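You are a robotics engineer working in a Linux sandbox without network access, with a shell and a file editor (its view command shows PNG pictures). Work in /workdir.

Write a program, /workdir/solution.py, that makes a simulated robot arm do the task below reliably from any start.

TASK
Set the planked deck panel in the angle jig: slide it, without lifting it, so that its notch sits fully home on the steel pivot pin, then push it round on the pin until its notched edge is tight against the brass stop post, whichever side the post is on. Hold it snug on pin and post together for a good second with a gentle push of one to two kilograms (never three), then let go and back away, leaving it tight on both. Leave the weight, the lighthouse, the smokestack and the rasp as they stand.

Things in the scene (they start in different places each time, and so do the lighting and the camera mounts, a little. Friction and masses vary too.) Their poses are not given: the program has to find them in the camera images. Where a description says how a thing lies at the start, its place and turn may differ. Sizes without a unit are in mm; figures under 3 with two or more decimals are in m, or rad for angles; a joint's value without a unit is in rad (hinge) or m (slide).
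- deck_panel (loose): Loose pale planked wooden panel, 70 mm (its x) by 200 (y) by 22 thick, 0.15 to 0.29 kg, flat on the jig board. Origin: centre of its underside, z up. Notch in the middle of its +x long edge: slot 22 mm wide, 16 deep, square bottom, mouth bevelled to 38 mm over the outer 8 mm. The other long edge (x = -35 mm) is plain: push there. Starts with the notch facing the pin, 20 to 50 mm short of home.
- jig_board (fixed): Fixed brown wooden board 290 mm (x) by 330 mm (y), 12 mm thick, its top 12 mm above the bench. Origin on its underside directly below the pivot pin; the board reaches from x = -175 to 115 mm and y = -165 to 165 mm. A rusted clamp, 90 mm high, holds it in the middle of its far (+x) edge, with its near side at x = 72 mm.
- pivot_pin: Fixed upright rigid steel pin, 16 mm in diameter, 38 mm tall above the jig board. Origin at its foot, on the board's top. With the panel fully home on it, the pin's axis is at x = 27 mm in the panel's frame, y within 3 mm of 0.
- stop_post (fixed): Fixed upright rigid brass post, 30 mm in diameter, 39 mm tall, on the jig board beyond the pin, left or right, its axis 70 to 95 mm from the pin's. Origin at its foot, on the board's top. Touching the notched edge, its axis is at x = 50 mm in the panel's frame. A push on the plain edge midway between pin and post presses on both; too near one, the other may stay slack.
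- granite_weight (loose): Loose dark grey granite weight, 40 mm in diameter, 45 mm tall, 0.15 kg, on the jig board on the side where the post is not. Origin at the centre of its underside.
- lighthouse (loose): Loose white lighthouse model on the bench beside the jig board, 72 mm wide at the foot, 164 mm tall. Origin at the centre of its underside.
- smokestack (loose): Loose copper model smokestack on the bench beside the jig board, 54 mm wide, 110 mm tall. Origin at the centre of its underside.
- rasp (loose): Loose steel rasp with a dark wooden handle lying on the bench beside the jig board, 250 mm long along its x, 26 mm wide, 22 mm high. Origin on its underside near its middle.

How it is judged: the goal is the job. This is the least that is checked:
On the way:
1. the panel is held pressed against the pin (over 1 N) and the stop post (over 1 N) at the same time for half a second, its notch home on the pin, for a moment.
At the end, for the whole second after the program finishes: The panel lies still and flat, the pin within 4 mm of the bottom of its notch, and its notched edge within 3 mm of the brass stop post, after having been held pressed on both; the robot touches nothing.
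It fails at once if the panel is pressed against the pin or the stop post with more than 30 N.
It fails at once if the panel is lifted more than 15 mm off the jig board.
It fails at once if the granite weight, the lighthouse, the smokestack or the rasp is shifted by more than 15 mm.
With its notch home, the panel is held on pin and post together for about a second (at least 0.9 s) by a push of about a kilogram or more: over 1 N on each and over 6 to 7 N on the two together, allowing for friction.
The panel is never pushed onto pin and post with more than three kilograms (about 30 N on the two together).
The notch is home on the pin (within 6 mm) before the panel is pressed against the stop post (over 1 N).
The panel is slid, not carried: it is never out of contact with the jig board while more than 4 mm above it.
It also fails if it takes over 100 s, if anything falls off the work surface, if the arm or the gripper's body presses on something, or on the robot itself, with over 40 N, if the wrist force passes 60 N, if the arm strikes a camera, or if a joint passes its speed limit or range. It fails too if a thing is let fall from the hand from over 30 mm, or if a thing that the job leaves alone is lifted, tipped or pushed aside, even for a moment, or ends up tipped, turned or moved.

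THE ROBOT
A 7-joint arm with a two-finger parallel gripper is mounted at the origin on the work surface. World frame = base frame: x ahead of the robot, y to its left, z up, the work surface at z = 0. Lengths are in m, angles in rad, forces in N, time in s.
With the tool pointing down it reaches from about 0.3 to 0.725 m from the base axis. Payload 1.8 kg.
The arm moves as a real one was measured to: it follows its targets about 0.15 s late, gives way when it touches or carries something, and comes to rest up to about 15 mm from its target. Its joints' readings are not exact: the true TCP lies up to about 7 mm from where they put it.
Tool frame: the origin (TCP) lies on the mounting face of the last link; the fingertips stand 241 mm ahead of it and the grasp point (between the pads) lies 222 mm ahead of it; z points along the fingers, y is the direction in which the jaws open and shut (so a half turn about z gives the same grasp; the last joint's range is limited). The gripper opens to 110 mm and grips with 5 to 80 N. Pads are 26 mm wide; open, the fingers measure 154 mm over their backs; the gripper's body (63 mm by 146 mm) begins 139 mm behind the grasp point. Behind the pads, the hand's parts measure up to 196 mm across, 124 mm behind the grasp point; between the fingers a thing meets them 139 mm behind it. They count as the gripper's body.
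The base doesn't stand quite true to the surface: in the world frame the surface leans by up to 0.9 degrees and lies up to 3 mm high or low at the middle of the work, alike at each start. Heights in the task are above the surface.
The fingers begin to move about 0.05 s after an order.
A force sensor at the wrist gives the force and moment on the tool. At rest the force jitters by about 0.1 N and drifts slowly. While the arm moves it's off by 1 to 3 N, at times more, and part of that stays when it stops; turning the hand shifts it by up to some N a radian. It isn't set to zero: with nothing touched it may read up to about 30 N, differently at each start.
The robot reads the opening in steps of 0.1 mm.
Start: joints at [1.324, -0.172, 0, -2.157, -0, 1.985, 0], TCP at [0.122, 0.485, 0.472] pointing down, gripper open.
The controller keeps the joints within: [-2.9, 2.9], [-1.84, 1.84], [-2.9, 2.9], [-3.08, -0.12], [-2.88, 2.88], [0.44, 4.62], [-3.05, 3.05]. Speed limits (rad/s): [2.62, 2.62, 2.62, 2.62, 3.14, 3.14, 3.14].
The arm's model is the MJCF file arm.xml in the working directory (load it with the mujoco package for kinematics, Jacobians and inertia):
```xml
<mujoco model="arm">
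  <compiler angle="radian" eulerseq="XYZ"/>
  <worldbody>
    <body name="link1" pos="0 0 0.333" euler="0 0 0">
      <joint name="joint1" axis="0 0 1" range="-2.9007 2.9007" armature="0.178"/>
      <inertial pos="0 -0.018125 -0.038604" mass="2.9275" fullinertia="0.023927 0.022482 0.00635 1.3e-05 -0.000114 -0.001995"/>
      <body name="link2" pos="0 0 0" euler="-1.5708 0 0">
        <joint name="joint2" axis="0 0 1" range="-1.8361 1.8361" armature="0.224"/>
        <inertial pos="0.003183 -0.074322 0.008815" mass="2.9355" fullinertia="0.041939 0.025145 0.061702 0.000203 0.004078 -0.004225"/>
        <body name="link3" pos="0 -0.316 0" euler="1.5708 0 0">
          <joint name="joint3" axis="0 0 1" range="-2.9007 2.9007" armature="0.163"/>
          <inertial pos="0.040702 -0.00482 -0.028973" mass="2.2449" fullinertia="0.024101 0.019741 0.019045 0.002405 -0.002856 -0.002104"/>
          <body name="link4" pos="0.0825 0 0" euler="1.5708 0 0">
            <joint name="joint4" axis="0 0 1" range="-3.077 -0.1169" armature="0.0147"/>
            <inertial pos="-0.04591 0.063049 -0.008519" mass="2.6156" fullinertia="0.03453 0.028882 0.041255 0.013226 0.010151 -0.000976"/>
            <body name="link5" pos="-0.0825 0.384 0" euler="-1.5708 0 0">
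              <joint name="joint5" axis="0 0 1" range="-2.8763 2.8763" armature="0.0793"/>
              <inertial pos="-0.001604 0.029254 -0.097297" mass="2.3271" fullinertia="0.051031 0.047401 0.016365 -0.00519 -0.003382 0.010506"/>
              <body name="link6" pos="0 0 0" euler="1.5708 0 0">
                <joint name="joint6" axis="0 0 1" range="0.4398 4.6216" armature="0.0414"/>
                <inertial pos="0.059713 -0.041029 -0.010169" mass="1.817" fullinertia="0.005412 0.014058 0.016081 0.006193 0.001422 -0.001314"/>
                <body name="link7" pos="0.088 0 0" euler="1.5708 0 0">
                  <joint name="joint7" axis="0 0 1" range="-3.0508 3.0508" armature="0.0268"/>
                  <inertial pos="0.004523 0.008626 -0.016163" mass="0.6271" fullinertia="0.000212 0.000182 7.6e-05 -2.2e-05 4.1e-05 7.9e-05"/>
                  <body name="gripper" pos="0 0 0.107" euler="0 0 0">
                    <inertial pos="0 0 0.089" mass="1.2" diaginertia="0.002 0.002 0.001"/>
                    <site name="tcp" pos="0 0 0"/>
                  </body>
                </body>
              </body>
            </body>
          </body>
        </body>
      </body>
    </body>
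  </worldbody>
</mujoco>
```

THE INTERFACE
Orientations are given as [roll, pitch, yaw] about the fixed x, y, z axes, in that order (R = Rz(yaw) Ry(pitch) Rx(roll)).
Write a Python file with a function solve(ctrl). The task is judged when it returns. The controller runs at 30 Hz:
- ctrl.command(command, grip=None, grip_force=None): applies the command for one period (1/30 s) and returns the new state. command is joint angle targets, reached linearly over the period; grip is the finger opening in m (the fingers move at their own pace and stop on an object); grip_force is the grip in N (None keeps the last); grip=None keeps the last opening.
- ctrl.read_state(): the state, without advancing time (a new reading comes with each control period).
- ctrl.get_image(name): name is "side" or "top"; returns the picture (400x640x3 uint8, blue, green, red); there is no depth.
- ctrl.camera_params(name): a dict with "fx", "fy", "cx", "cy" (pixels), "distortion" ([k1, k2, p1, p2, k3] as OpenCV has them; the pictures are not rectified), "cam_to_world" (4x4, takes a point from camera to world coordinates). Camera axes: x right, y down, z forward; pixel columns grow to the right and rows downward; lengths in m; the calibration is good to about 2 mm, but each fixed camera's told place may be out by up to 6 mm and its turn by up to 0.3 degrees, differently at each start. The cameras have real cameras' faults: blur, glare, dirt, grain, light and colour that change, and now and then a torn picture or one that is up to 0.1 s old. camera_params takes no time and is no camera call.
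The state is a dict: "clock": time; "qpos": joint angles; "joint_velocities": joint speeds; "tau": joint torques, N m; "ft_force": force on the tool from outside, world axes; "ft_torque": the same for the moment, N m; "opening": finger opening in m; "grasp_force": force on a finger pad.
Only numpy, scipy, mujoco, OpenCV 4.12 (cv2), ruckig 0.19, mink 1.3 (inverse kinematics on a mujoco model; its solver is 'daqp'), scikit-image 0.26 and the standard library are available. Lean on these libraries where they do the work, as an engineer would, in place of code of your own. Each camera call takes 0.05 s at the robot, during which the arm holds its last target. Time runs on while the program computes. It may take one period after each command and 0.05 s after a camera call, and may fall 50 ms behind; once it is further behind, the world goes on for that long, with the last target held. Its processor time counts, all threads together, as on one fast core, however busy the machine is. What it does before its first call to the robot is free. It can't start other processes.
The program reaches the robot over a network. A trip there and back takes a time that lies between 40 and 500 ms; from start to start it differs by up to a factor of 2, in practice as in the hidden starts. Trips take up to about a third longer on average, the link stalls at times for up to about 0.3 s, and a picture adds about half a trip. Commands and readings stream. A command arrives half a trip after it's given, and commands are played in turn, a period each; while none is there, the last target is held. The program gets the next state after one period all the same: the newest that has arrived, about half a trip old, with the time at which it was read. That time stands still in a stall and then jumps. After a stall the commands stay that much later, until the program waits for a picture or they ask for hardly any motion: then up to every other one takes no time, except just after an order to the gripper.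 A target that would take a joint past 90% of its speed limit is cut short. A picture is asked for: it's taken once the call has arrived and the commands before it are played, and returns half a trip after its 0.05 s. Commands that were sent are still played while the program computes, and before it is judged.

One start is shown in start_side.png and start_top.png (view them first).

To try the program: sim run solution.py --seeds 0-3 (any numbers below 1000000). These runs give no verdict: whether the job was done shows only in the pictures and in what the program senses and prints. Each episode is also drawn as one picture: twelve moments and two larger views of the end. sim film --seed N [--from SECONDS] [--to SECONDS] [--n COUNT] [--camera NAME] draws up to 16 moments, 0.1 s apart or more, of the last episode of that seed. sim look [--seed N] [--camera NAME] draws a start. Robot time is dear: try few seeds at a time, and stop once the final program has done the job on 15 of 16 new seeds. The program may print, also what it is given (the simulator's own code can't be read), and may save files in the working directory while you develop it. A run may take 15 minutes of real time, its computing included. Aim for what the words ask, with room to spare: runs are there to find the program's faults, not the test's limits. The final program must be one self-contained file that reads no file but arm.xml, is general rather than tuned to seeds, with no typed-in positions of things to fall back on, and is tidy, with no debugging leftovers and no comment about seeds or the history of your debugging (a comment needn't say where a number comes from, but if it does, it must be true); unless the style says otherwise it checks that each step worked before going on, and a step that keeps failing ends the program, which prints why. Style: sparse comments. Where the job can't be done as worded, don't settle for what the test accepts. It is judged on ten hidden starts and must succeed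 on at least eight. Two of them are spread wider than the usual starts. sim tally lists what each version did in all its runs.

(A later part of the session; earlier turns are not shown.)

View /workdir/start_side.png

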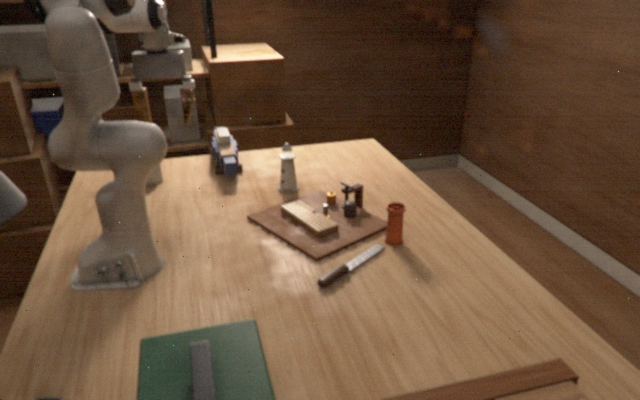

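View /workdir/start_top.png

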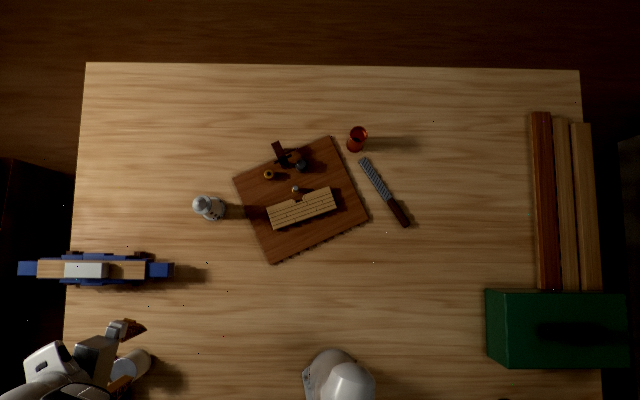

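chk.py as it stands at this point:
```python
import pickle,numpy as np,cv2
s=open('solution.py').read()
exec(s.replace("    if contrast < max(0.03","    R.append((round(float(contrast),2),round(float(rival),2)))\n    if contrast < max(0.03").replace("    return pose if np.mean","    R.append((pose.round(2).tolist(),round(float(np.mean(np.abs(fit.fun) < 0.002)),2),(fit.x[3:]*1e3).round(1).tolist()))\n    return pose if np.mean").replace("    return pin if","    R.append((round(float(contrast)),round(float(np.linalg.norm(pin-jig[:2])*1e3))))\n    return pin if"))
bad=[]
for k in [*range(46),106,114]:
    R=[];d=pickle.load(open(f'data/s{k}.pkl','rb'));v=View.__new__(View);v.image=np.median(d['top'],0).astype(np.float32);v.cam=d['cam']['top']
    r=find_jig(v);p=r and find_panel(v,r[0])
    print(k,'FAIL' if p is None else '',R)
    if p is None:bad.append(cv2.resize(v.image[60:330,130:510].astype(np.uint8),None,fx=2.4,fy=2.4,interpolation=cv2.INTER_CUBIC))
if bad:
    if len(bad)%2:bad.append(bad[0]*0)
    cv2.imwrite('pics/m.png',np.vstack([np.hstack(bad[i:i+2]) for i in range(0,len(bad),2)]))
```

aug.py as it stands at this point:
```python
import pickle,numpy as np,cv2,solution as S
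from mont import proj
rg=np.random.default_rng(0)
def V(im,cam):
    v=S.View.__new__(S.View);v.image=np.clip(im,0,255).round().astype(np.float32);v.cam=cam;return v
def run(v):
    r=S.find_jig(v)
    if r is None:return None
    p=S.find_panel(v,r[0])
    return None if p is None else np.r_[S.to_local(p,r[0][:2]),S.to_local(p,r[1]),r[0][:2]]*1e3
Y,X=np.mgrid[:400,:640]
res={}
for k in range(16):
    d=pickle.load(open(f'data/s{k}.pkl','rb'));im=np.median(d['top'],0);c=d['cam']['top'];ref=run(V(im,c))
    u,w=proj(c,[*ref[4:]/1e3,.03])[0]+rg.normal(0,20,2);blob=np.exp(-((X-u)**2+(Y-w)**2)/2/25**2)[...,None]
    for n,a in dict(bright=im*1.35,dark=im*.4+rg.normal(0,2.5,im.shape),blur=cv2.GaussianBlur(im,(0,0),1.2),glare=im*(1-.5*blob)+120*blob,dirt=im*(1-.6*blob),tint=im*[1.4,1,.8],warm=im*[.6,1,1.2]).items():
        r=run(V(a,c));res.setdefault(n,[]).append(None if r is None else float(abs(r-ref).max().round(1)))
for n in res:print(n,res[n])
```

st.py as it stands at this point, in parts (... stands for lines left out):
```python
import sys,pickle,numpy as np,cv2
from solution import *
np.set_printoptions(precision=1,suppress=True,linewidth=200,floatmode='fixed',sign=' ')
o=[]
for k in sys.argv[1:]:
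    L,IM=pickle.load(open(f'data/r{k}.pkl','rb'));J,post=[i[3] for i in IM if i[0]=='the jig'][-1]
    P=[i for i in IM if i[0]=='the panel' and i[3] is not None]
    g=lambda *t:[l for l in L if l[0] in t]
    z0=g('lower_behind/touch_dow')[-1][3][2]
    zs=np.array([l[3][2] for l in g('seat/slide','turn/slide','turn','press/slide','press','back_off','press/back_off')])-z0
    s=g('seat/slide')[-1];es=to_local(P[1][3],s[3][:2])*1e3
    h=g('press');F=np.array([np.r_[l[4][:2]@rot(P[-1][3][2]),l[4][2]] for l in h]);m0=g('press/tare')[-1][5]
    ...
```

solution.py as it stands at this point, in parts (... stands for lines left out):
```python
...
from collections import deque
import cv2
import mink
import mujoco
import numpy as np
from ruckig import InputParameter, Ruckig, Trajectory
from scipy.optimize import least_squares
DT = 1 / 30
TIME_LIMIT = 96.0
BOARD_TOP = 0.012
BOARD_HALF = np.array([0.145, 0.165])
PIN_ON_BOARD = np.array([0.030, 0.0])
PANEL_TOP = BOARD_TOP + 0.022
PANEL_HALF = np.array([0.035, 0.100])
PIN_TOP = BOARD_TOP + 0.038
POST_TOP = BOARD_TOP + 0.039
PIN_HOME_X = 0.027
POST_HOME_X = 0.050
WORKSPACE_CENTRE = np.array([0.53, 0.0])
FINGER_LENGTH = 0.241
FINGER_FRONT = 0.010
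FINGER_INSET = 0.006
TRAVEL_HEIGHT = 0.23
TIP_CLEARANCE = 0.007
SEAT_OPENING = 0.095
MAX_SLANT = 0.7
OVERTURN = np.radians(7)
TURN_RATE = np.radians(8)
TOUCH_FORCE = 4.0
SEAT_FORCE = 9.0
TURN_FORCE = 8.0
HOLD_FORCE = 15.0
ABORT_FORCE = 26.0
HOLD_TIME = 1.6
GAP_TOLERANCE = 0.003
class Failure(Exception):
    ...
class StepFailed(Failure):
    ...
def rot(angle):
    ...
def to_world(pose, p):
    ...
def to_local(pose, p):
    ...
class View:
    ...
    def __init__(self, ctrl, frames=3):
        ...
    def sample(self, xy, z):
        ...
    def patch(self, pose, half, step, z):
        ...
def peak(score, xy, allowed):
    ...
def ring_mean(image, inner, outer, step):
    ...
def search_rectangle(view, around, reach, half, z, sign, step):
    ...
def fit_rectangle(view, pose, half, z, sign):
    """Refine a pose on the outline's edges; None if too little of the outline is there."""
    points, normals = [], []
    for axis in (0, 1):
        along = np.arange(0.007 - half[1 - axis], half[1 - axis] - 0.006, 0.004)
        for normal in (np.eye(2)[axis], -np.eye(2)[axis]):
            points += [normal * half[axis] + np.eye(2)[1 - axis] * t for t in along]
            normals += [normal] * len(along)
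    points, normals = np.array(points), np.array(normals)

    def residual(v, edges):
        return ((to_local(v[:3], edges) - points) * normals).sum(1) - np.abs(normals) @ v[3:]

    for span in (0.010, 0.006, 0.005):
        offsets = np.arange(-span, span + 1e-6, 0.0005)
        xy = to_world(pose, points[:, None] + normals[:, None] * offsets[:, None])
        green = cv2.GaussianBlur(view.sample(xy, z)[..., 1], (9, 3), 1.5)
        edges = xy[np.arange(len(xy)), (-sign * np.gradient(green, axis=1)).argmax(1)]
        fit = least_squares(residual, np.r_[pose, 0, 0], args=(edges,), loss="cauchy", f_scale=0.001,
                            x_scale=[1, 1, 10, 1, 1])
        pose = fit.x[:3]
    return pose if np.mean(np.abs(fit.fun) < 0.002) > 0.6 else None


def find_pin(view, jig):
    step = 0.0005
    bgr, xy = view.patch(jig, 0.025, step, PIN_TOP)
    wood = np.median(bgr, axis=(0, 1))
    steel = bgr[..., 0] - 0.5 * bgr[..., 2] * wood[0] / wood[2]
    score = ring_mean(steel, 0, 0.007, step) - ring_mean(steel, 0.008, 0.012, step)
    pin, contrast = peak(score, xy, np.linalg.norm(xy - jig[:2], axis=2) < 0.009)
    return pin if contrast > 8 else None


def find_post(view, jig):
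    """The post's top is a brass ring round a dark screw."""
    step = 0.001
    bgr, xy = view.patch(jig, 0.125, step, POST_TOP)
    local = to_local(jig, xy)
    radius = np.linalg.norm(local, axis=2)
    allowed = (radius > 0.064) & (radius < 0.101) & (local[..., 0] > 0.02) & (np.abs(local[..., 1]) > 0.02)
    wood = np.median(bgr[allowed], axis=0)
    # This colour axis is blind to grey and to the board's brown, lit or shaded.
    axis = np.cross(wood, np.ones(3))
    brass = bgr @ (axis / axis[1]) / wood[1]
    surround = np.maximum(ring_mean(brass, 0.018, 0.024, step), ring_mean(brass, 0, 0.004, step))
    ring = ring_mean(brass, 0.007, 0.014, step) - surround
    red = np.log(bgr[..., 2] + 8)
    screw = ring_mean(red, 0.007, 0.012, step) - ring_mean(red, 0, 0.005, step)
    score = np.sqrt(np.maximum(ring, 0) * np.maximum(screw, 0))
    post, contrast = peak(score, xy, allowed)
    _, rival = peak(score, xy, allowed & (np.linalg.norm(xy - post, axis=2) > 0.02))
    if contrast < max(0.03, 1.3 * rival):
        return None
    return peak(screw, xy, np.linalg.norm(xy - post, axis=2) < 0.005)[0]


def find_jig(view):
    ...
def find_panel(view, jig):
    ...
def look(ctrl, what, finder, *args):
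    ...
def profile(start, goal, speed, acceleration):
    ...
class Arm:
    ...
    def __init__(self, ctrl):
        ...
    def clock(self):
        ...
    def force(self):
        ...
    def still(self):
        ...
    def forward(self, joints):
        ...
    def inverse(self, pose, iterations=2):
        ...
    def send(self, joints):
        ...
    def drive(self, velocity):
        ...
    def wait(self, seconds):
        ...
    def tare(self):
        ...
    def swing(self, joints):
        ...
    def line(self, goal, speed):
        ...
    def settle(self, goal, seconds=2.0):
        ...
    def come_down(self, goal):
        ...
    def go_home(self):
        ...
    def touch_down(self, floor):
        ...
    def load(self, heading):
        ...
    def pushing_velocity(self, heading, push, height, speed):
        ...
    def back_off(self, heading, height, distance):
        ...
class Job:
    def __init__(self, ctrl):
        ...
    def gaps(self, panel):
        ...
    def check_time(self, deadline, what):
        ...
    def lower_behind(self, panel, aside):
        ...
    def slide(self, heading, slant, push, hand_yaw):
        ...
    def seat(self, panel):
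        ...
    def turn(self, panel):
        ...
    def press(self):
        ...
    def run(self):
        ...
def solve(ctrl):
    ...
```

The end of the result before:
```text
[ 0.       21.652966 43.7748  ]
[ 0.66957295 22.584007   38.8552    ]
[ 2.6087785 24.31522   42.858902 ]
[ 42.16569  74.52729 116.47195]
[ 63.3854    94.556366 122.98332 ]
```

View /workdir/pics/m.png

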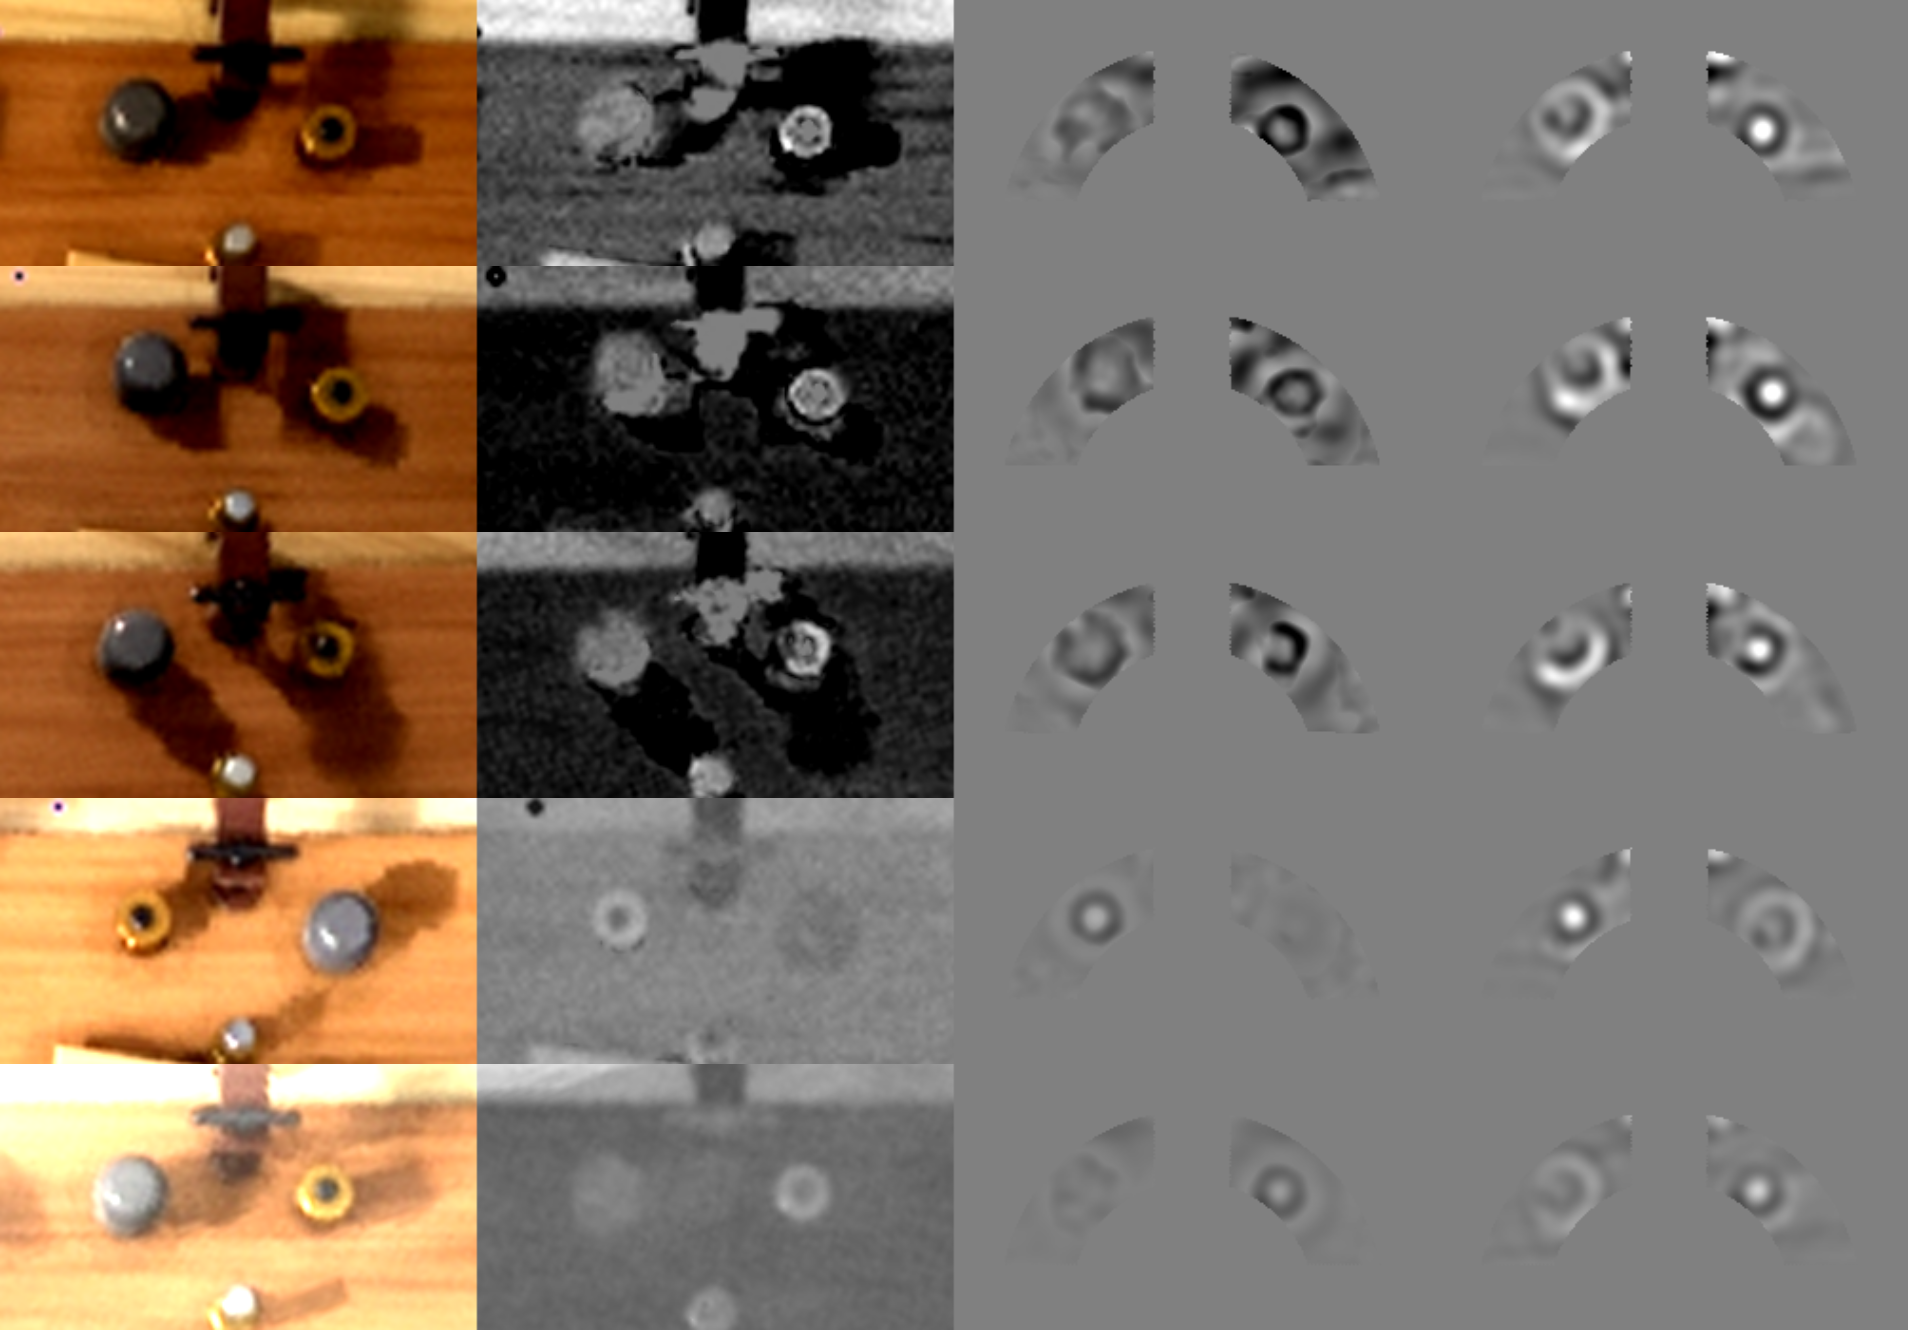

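```bash
cd /workdir; python - <<'E'
s=open('solution.py').read()
def r(a,b):
    global s
    assert s.count(a)==1,a
    s=s.replace(a,b)
r("    wood = np.median(bgr[allowed], axis=0)\n","    wood = np.median(bgr[(local[..., 0] > 0) & (local[..., 0] < 0.1)], axis=0)\n")
r('''    surround = np.maximum(ring_mean(brass, 0.018, 0.024, step), ring_mean(brass, 0, 0.004, step))
    ring = ring_mean(brass, 0.007, 0.014, step) - surround
    red = np.log(bgr[..., 2] + 8)
    screw = ring_mean(red, 0.007, 0.012, step) - ring_mean(red, 0, 0.005, step)
    score = np.sqrt(np.maximum(ring, 0) * np.maximum(screw, 0))
''','''    ring = ring_mean(brass, 0.007, 0.014, step) - ring_mean(brass, 0.018, 0.024, step)
    warm = np.log(bgr[..., 1:].mean(2) + 8)
    spot = ring_mean(warm, 0, 0.004, step)
    shifts = np.round([rot(a) @ [0.010 / step, 0] for a in np.arange(12) * np.pi / 6]).astype(int)
    darkest_round = np.sort([np.roll(spot, shift, (0, 1)) for shift in shifts], axis=0)[1]
    score = np.sqrt(np.maximum(ring, 0) * np.maximum(darkest_round - spot, 0))
''')
r("    return peak(screw,","    screw = ring_mean(warm, 0.007, 0.012, step) - ring_mean(warm, 0, 0.005, step)\n    return peak(screw,")
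r("axis=2) < 0.009)","axis=2) < 0.013)")
r("max(0.03, 1.3","max(0.02, 1.3")
open('solution.py','w').write(s)
E
sed -i 's/max(0.03/max(0.02/g' chk.py; python chk.py | sed -E 's/\(\[[^)]*\)//g' | paste - - - -
sed -i 's/for k in range(16):/for k in [*range(46),106,114]:/; s/^for n in res.*/for n in res:print(n,res[n].count(None),[i for i,x in enumerate(res[n]) if x is None or x>2],max(x for x in res[n] if x is not None))/' aug.py; python aug.py
cat > m3.py <<'E'
import pickle,numpy as np,cv2
from solution import *
o=[]
for k in [*range(46),106,114]:
    d=pickle.load(open(f'data/s{k}.pkl','rb'));v=View.__new__(View);v.image=np.median(d['top'],0).astype(np.float32);v.cam=d['cam']['top']
    J,po=find_jig(v);im,_=v.patch(J,.115,.001,PIN_TOP);im=np.ascontiguousarray(np.clip(im*170/np.percentile(im,95),0,255).astype(np.uint8)[::-1,::-1])
    for P,r in((J[:2],9),(po,16)):l=to_local(J,P)*1000;cv2.circle(im,(int(round(115-l[1])),int(round(115-l[0]))),r,(0,255,0),1)
    o.append(im[:160])
cv2.imwrite('pics/m.png',np.vstack([np.hstack(o[i:i+8]) for i in range(0,48,8)]))
E
python m3.py
```

View /workdir/pics/m.png

```text
0  [, (60, 3), (0.9, 0.12), ]	1  [, (74, 3), (0.42, 0.03), ]	2  [, (37, 3), (1.12, 0.11), ]	3  [, (58, 4), (0.82, 0.15), ]
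4  [, (54, 5), (0.82, 0.13), ]	5  [, (68, 7), (0.53, 0.11), ]	6  [, (76, 3), (0.77, 0.04), ]	7  [, (54, 5), (1.13, 0.14), ]
8  [, (66, 3), (0.96, 0.19), ]	9  [, (64, 6), (0.46, 0.1), ]	10  [, (58, 3), (0.8, 0.1), ]	11  [, (69, 4), (0.29, 0.02), ]
12  [, (73, 4), (0.6, 0.07), ]	13  [, (59, 4), (0.7, 0.12), ]	14  [, (51, 5), (0.67, 0.09), ]	15  [, (96, 2), (0.72, 0.06), ]
16  [, (60, 4), (0.85, 0.09), ]	17  [, (44, 6), (0.78, 0.1), ]	18  [, (79, 3), (0.4, 0.08), ]	19  [, (48, 7), (0.86, 0.1), ]
20  [, (68, 3), (0.54, 0.2), ]	21  [, (49, 4), (0.92, 0.15), ]	22  [, (30, 2), (1.75, 0.22), ]	23  [, (50, 5), (0.87, 0.1), ]
24  [, (49, 6), (0.78, 0.24), ]	25  [, (49, 4), (0.9, 0.07), ]	26  [, (49, 8), (0.84, 0.2), ]	27  [, (56, 3), (0.88, 0.09), ]
28  [, (52, 3), (0.47, 0.07), ]	29  [, (49, 8), (0.82, 0.14), ]	30  [, (59, 1), (0.84, 0.13), ]	31  [, (57, 8), (1.06, 0.2), ]
32  [, (43, 6), (0.71, 0.09), ]	33  [, (48, 3), (1.08, 0.08), ]	34  [, (55, 3), (0.71, 0.09), ]	35  [, (50, 2), (0.49, 0.11), ]
36  [, (54, 3), (0.57, 0.08), ]	37  [, (57, 3), (0.37, 0.05), ]	38  [, (54, 5), (0.76, 0.11), ]	39  [, (38, 6), (0.49, 0.03), ]
40  [, (64, 2), (0.77, 0.08), ]	41  [, (50, 4), (0.68, 0.1), ]	42  [, (43, 7), (0.77, 0.06), ]	43  [, (43, 7), (0.88, 0.13), ]
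44  [, (53, 6), (0.64, 0.11), ]	45  [, (54, 3), (0.55, 0.1), ]	106  [, (57, 2), (0.81, 0.11), ]	114  [, (70, 6), (0.54, 0.1), ]
bright 0 [] 1.0
dark 0 [] 1.1
blur 0 [] 1.7
glare 0 [] 1.2
dirt 0 [] 1.0
tint 0 [] 1.0
warm 0 [] 1.0
```

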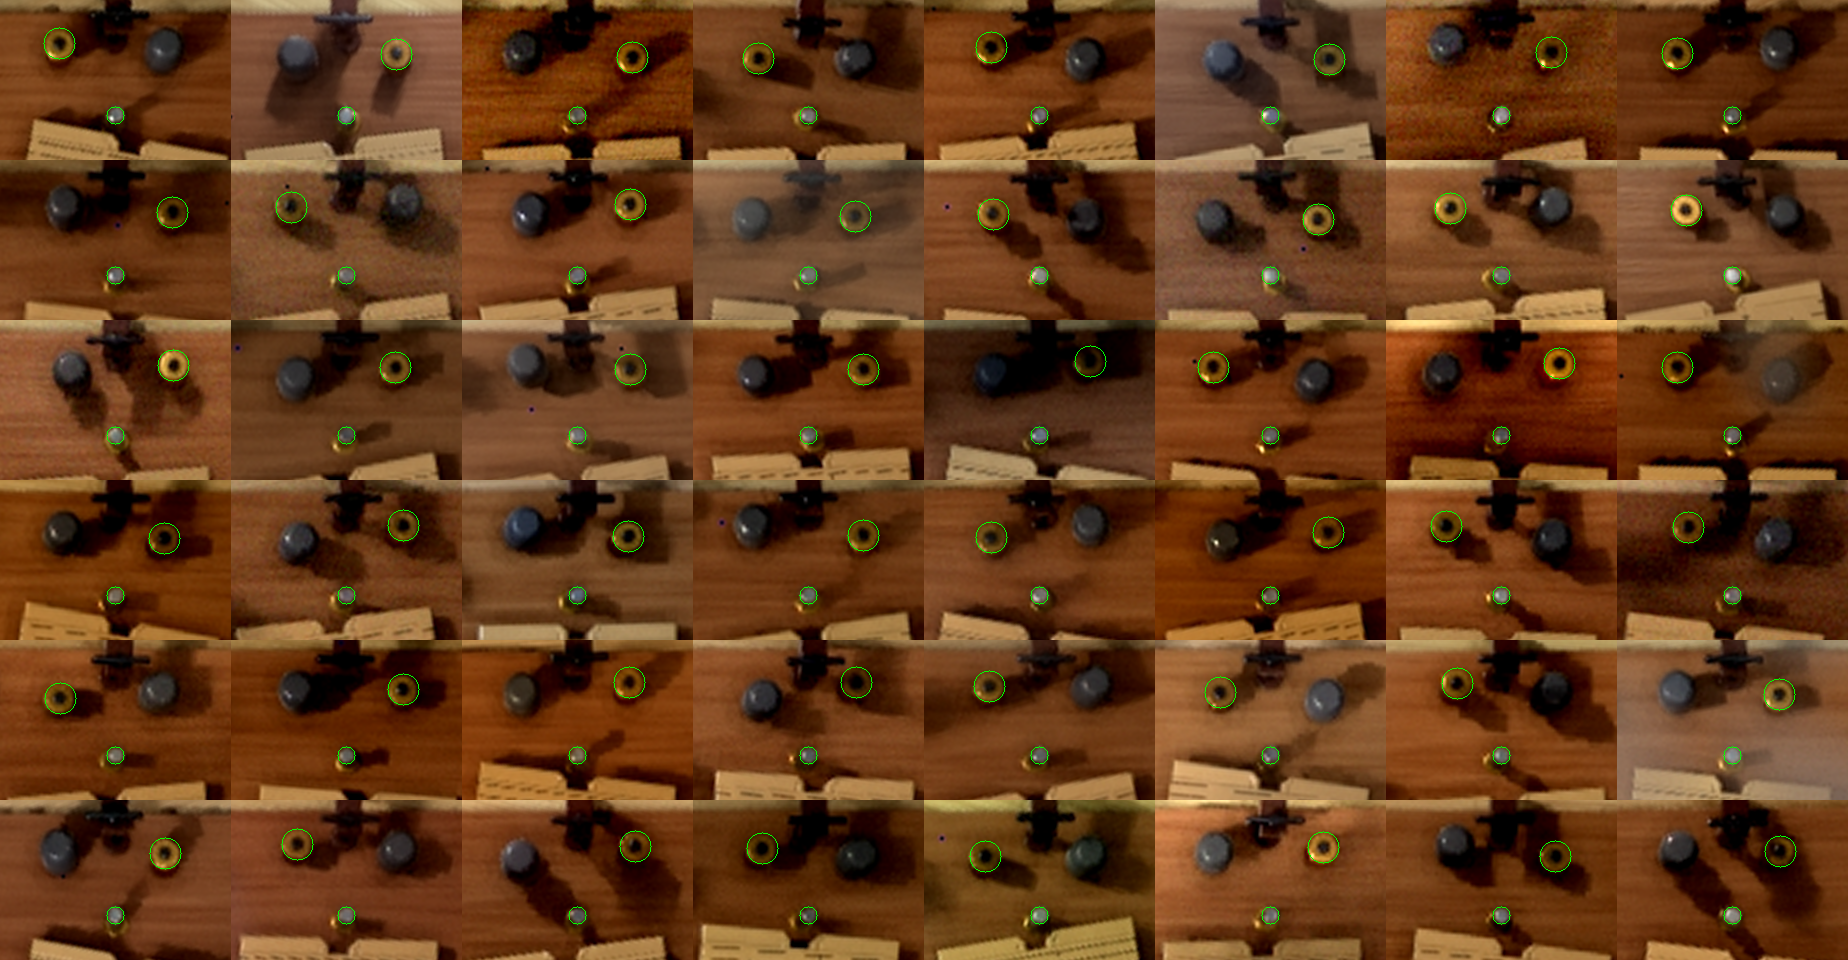

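```bash
cd /workdir; sim run solution.py --seeds 200-203 > l0; grep -v drawn l0; if ! grep -q Stopped l0; then sim run solution.py --seeds 204-209 > l1; grep -v drawn l1; sim run solution.py --seeds 210-215 >l2; grep -v drawn l2; fi; python - <<'E'
import cv2,glob,numpy as np
o=[];p=[]
for k in range(200,216):
    im=cv2.imread(glob.glob(f'pics/film_*_{k}.png')[0])
    o.append(cv2.resize(im[775:1045,160:480],None,fx=1.5,fy=1.5,interpolation=cv2.INTER_CUBIC))
    p.append(np.hstack([cv2.resize(c,None,fx=1.6,fy=1.6,interpolation=cv2.INTER_CUBIC) for c in(im[55:185,90:240],im[505:635,990:1140])]))
cv2.imwrite('pics/m.png',np.vstack([np.hstack(o[i:i+4]) for i in range(0,16,4)]))
cv2.imwrite('pics/m2.png',np.vstack([np.hstack(p[i:i+4]) for i in range(0,16,4)]))
E
```

View /workdir/pics/m.png

View /workdir/pics/m2.png

```text
seed 200: ran (50.48 s, 0.4 s of it while the program computed)
  peaks (forces smoothed over 0.04 s; joint_speed as a share of its limit): {'wrist_N': 16.08, 'joint_speed': 0.54}
  printed:
    The panel is 39.3 mm from home on the pin, 89.7 mm from the post.
    The panel is -0.0 mm from home on the pin, 51.2 mm from the post.
    The panel is -0.2 mm from home on the pin, 0.3 mm from the post.
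    Done: the panel is tight on pin and post.
seed 201: ran (49.93 s, 0.47 s of it while the program computed)
  peaks (forces smoothed over 0.04 s; joint_speed as a share of its limit): {'wrist_N': 15.64, 'joint_speed': 0.59}
  printed:
    The panel is 33.0 mm from home on the pin, 67.4 mm from the post.
    The panel is -1.2 mm from home on the pin, 34.1 mm from the post.
    The panel is -0.5 mm from home on the pin, 0.3 mm from the post.
    Done: the panel is tight on pin and post.
seed 202: ran (50.43 s, 0.61 s of it while the program computed)
  peaks (forces smoothed over 0.04 s; joint_speed as a share of its limit): {'wrist_N': 15.96, 'joint_speed': 0.54}
  printed:
    The panel is 39.7 mm from home on the pin, 92.9 mm from the post.
    The panel is -1.1 mm from home on the pin, 51.4 mm from the post.
    The panel is -0.6 mm from home on the pin, 0.4 mm from the post.
    Done: the panel is tight on pin and post.
seed 203: ran (49.76 s, 0.48 s of it while the program computed)
  peaks (forces smoothed over 0.04 s; joint_speed as a share of its limit): {'wrist_N': 16.24, 'joint_speed': 0.61}
  printed:
    The panel is 43.4 mm from home on the pin, 76.9 mm from the post.
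    The panel is -0.9 mm from home on the pin, 31.7 mm from the post.
    The panel is -0.4 mm from home on the pin, -0.9 mm from the post.
    Done: the panel is tight on pin and post.
4 run
seed 204: ran (46.46 s, 0.42 s of it while the program computed)
  peaks (forces smoothed over 0.04 s; joint_speed as a share of its limit): {'wrist_N': 15.41, 'joint_speed': 0.53}
  printed:
    The panel is 35.4 mm from home on the pin, 63.4 mm from the post.
    The panel is -0.7 mm from home on the pin, 27.9 mm from the post.
    The panel is -0.7 mm from home on the pin, 0.6 mm from the post.
    Done: the panel is tight on pin and post.
seed 205: ran (51.55 s, 0.47 s of it while the program computed)
  peaks (forces smoothed over 0.04 s; joint_speed as a share of its limit): {'wrist_N': 15.7, 'joint_speed': 0.61}
  printed:
    The panel is 23.5 mm from home on the pin, 70.4 mm from the post.
    The panel is -0.5 mm from home on the pin, 47.1 mm from the post.
    The panel is 1.4 mm from home on the pin, 2.2 mm from the post.
    Done: the panel is tight on pin and post.
seed 206: ran (48.98 s, 0.5 s of it while the program computed)
  peaks (forces smoothed over 0.04 s; joint_speed as a share of its limit): {'wrist_N': 15.42, 'joint_speed': 0.54}
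  printed:
    The panel is 28.0 mm from home on the pin, 68.5 mm from the post.
    The panel is -0.0 mm from home on the pin, 41.5 mm from the post.
    The panel is 0.0 mm from home on the pin, 0.7 mm from the post.
    Done: the panel is tight on pin and post.
seed 207: ran (50.75 s, 0.54 s of it while the program computed)
  peaks (forces smoothed over 0.04 s; joint_speed as a share of its limit): {'wrist_N': 15.48, 'joint_speed': 0.54}
  printed:
    The panel is 35.6 mm from home on the pin, 85.5 mm from the post.
    The panel is -0.0 mm from home on the pin, 50.8 mm from the post.
    The panel is 0.8 mm from home on the pin, 2.1 mm from the post.
    Done: the panel is tight on pin and post.
seed 208: ran (52.6 s, 0.42 s of it while the program computed)
  peaks (forces smoothed over 0.04 s; joint_speed as a share of its limit): {'wrist_N': 15.72, 'joint_speed': 0.54}
  printed:
    The panel is 42.8 mm from home on the pin, 99.1 mm from the post.
    The panel is -0.7 mm from home on the pin, 56.1 mm from the post.
    The panel is -0.9 mm from home on the pin, 0.0 mm from the post.
    Done: the panel is tight on pin and post.
seed 209: ran (48.05 s, 0.47 s of it while the program computed)
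  peaks (forces smoothed over 0.04 s; joint_speed as a share of its limit): {'wrist_N': 16.55, 'joint_speed': 0.57}
  printed:
    The panel is 26.4 mm from home on the pin, 56.0 mm from the post.
    The panel is -0.4 mm from home on the pin, 30.5 mm from the post.
    The panel is -0.1 mm from home on the pin, -1.2 mm from the post.
    Done: the panel is tight on pin and post.
6 run
seed 210: ran (48.58 s, 0.45 s of it while the program computed)
  peaks (forces smoothed over 0.04 s; joint_speed as a share of its limit): {'wrist_N': 16.5, 'joint_speed': 0.54}
  printed:
    The panel is 37.5 mm from home on the pin, 71.6 mm from the post.
    The panel is -1.3 mm from home on the pin, 31.7 mm from the post.
    The panel is -0.7 mm from home on the pin, -0.5 mm from the post.
    Done: the panel is tight on pin and post.
seed 211: ran (50.11 s, 0.53 s of it while the program computed)
  peaks (forces smoothed over 0.04 s; joint_speed as a share of its limit): {'wrist_N': 15.43, 'joint_speed': 0.54}
  printed:
    The panel is 30.3 mm from home on the pin, 72.1 mm from the post.
    The panel is -0.7 mm from home on the pin, 41.8 mm from the post.
    The panel is -0.8 mm from home on the pin, -0.9 mm from the post.
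    Done: the panel is tight on pin and post.
seed 212: ran (49.83 s, 0.42 s of it while the program computed)
  peaks (forces smoothed over 0.04 s; joint_speed as a share of its limit): {'wrist_N': 15.6, 'joint_speed': 0.54}
  printed:
    The panel is 26.2 mm from home on the pin, 68.9 mm from the post.
    The panel is -0.5 mm from home on the pin, 41.4 mm from the post.
    The panel is 0.0 mm from home on the pin, -1.1 mm from the post.
    Done: the panel is tight on pin and post.
seed 213: ran (48.6 s, 0.53 s of it while the program computed)
  peaks (forces smoothed over 0.04 s; joint_speed as a share of its limit): {'wrist_N': 15.78, 'joint_speed': 0.54}
  printed:
    The panel is 22.3 mm from home on the pin, 59.7 mm from the post.
    The panel is -0.5 mm from home on the pin, 38.1 mm from the post.
    The panel is -0.2 mm from home on the pin, 0.3 mm from the post.
    Done: the panel is tight on pin and post.
seed 214: ran (47.47 s, 0.47 s of it while the program computed)
  peaks (forces smoothed over 0.04 s; joint_speed as a share of its limit): {'wrist_N': 15.87, 'joint_speed': 0.59}
  printed:
    The panel is 27.5 mm from home on the pin, 57.7 mm from the post.
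    The panel is -0.4 mm from home on the pin, 29.3 mm from the post.
    The panel is 0.0 mm from home on the pin, 0.1 mm from the post.
    Done: the panel is tight on pin and post.
seed 215: ran (50.68 s, 0.38 s of it while the program computed)
  peaks (forces smoothed over 0.04 s; joint_speed as a share of its limit): {'wrist_N': 15.47, 'joint_speed': 0.55}
  printed:
    The panel is 39.5 mm from home on the pin, 80.8 mm from the post.
    The panel is -0.9 mm from home on the pin, 40.1 mm from the post.
    The panel is -0.5 mm from home on the pin, -0.3 mm from the post.
    Done: the panel is tight on pin and post.
6 run
```

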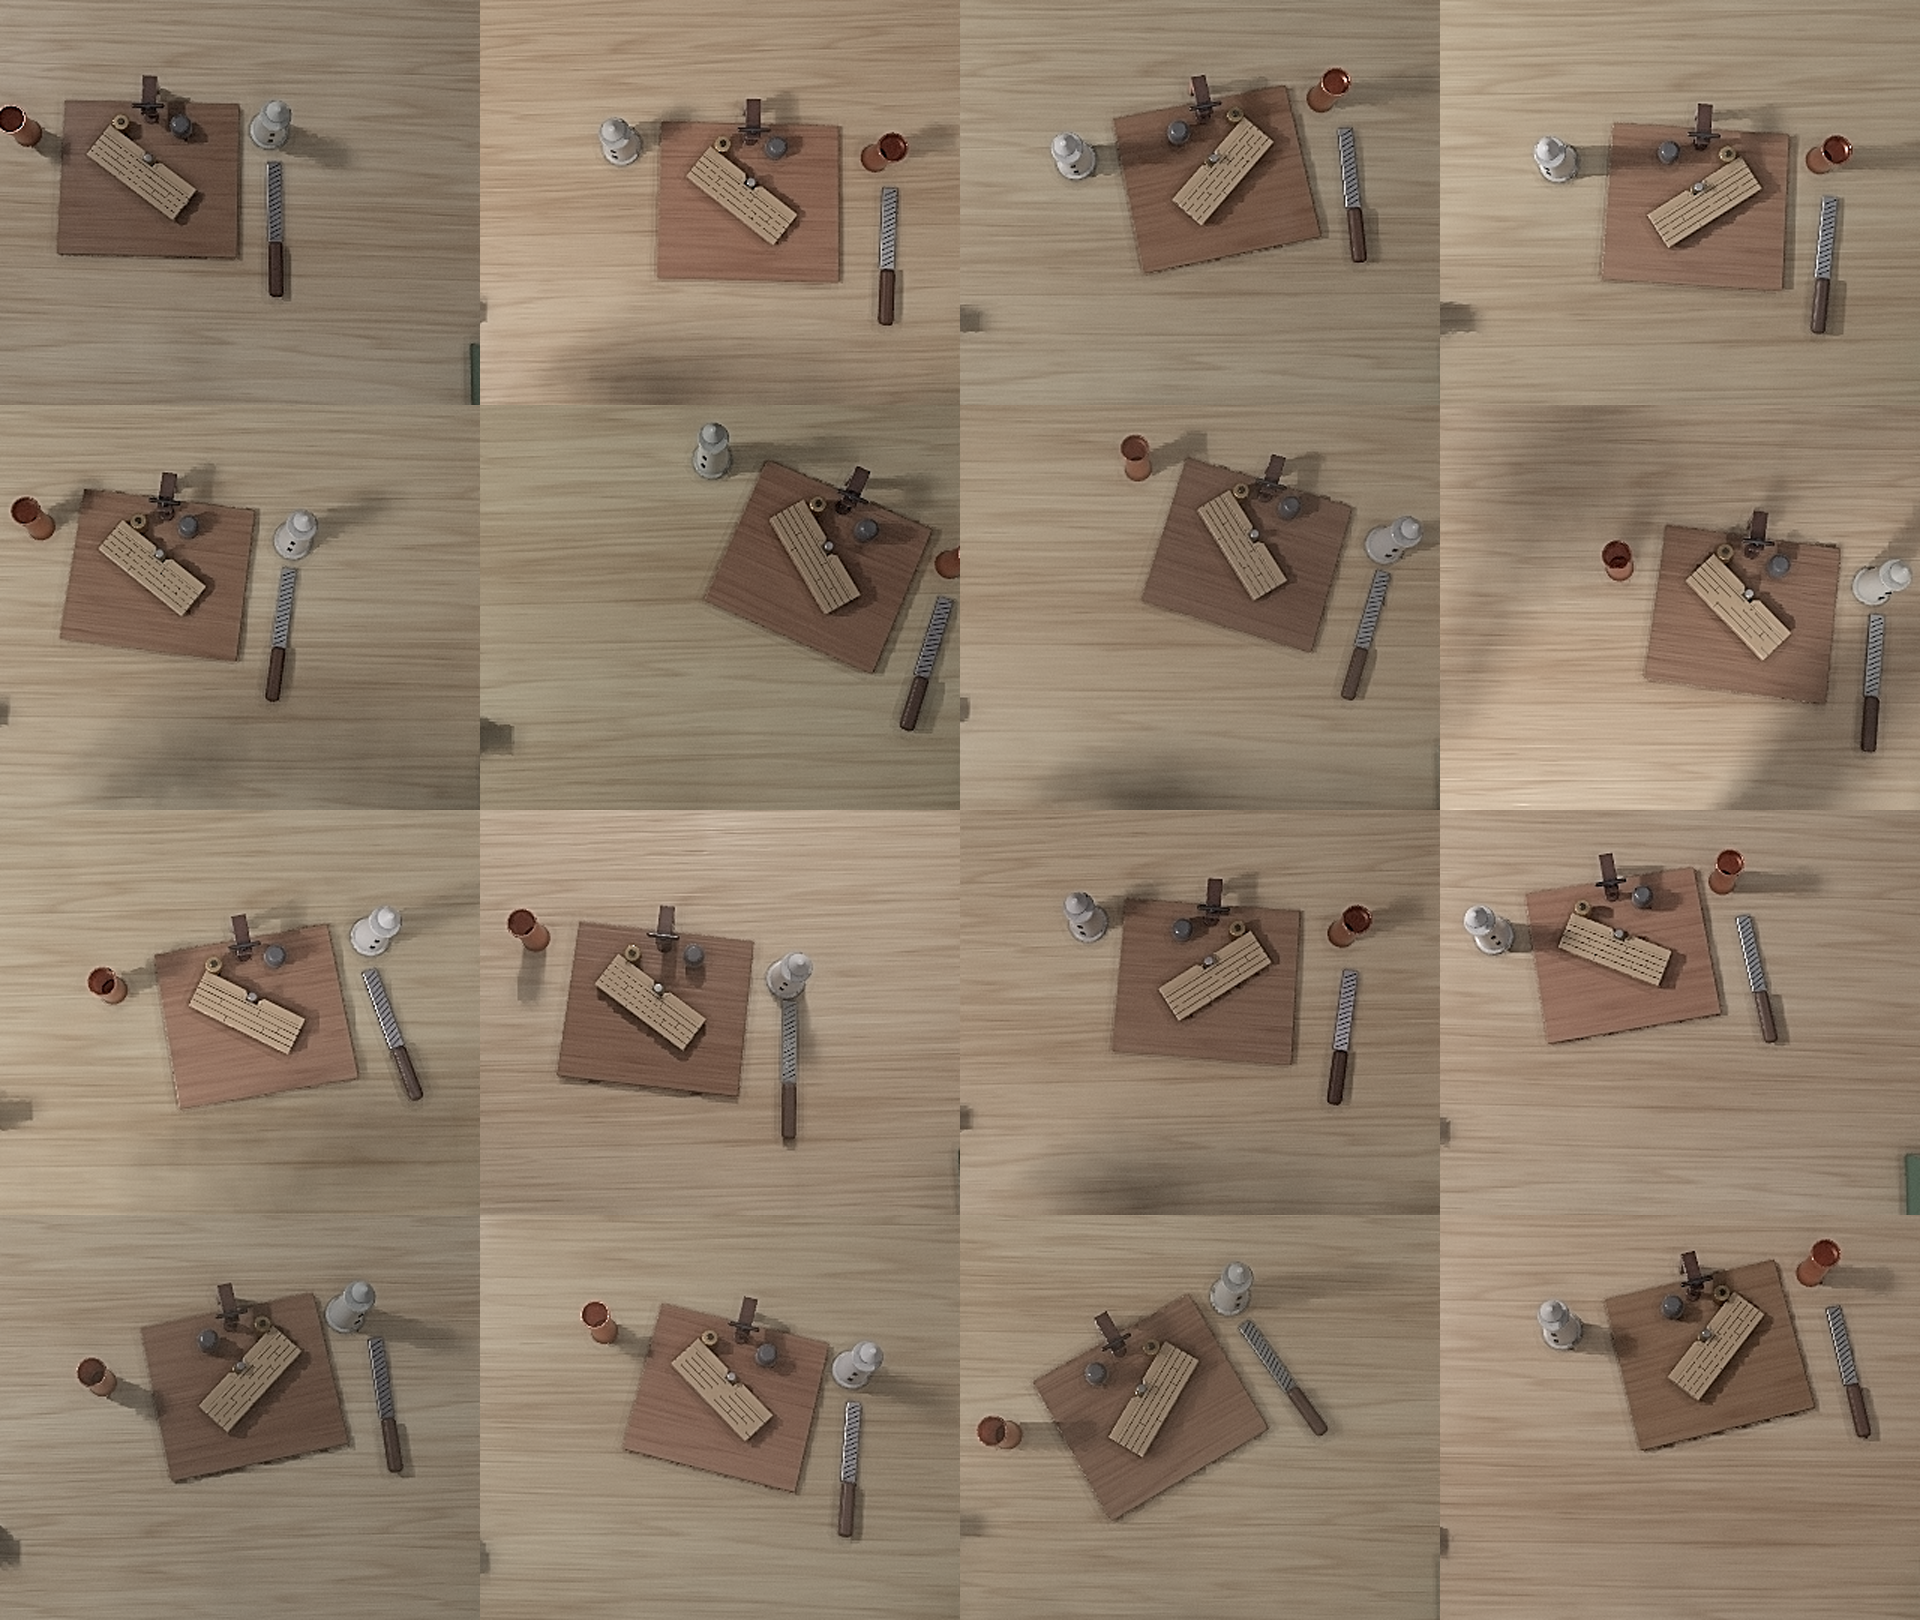

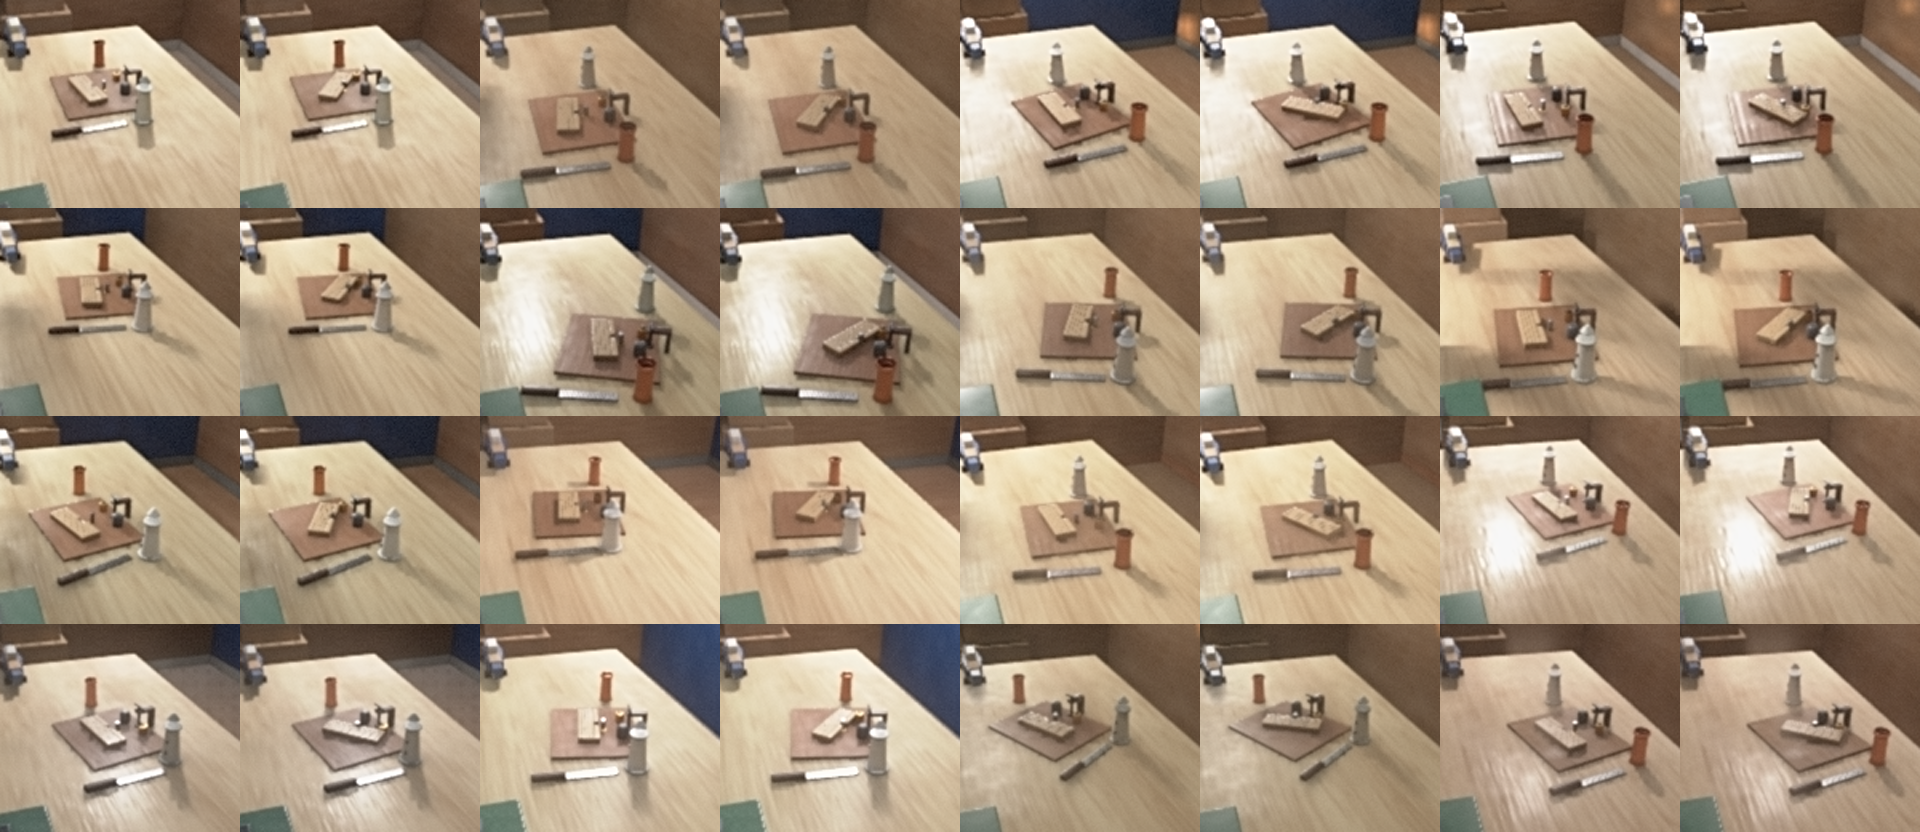

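```bash
cd /workdir; python - <<'E'
import pickle,numpy as np,cv2,glob
s=open('solution.py').read()
exec(s.replace("    return pose if np.mean","    print('  half-size excess mm',(fit.x[3:]*1e3).round(1))\n    return pose if np.mean"))
for k in(0,6,9,15,1):
    L,IM=pickle.load(open(f'data/r{k}.pkl','rb'));J,po=IM[0][3];print(k)
    v=View.__new__(View);v.image=IM[-1][1].astype(np.float32);v.cam=IM[-1][2];p=find_panel(v,J)
    g=v.sample(to_world(p,np.dstack(np.meshgrid(np.arange(-.045,.046,.0025),np.arange(-.08,-.03,.002)))),PANEL_TOP)[...,1].mean(0).round().astype(int);print('  ',g[:9],g[-9:])
o=[]
for k,(x,y) in((205,(392,866)),(207,(364,894))):
    im=cv2.imread(glob.glob(f'pics/film_*_{k}.png')[0]);o.append(cv2.resize(im[y-45:y+55,x-50:x+50],None,fx=8,fy=8,interpolation=cv2.INTER_CUBIC))
cv2.imwrite('pics/m.png',np.hstack(o))
E
sim tally; grep -n '#' solution.py
```

View /workdir/pics/m.png

```text
0
  half-size excess mm [1.4 0.1]
   [ 34  29  25  51  86 110 104 101 101] [ 99  97  98 101  80  19   0   4   6]
6
  half-size excess mm [0.1 0.2]
   [18 15  9  9 44 78 85 83 76] [70 69 69 66 42 13 17 23 33]
9
  half-size excess mm [ 0.2 -0. ]
   [ 71  62  51  61 117 165 168 164 146] [167 165 167 159 116  68  64  76  80]
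15
  half-size excess mm [-0.2  0.4]
   [ 50  49  46  41  76 117 119 119 107] [121 121 122 118  74  35  41  46  47]
1
  half-size excess mm [-0.1 -0.4]
   [ 18  12   8  24  76 129 138 141 121] [134 129 124 120  73  29  37  50  61]
version 1, grab.py: 2 runs, on seeds 0-1; peak wrist force 0 N, highest fall 0 mm, largest shift of a thing to be left alone 0 mm
version 2, grab.py: 14 runs, on seeds 2-15; peak wrist force 0 N, highest fall 0 mm, largest shift of a thing to be left alone 0 mm
version 3, probe.py: 1 runs, on seeds 3; peak wrist force 15 N, highest fall 0 mm, largest shift of a thing to be left alone 0 mm
version 4, dbg.py: 5 runs, on seeds 0-1,6,9,15; peak wrist force 16 N, highest fall 0 mm, largest shift of a thing to be left alone 0 mm
version 5, solution.py: 16 runs, on seeds 100-115; peak wrist force 17 N, highest fall 0 mm, largest shift of a thing to be left alone 0 mm
version 6, grab.py: 32 runs, on seeds 16-45,106,114; peak wrist force 0 N, highest fall 0 mm, largest shift of a thing to be left alone 0 mm
version 7, solution.py as it stands: 16 runs, on seeds 200-215; peak wrist force 17 N, highest fall 0 mm, largest shift of a thing to be left alone 0 mm
164:    # This colour axis is blind to grey and to the board's brown, lit or shaded.
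347:            # Rising fingers would lift the panel's edge with them, so keep bearing down a little.
```

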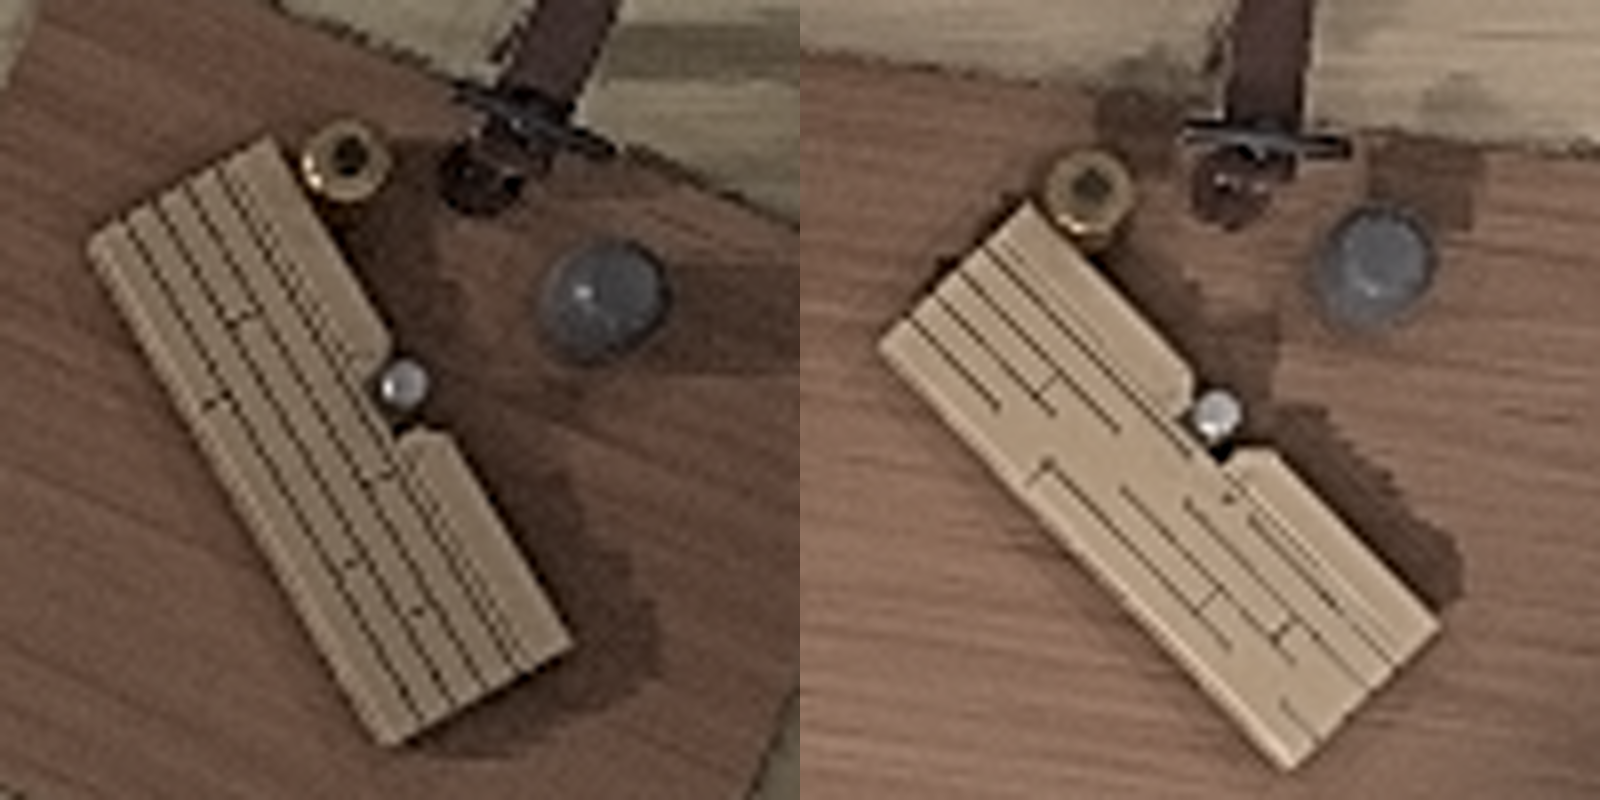

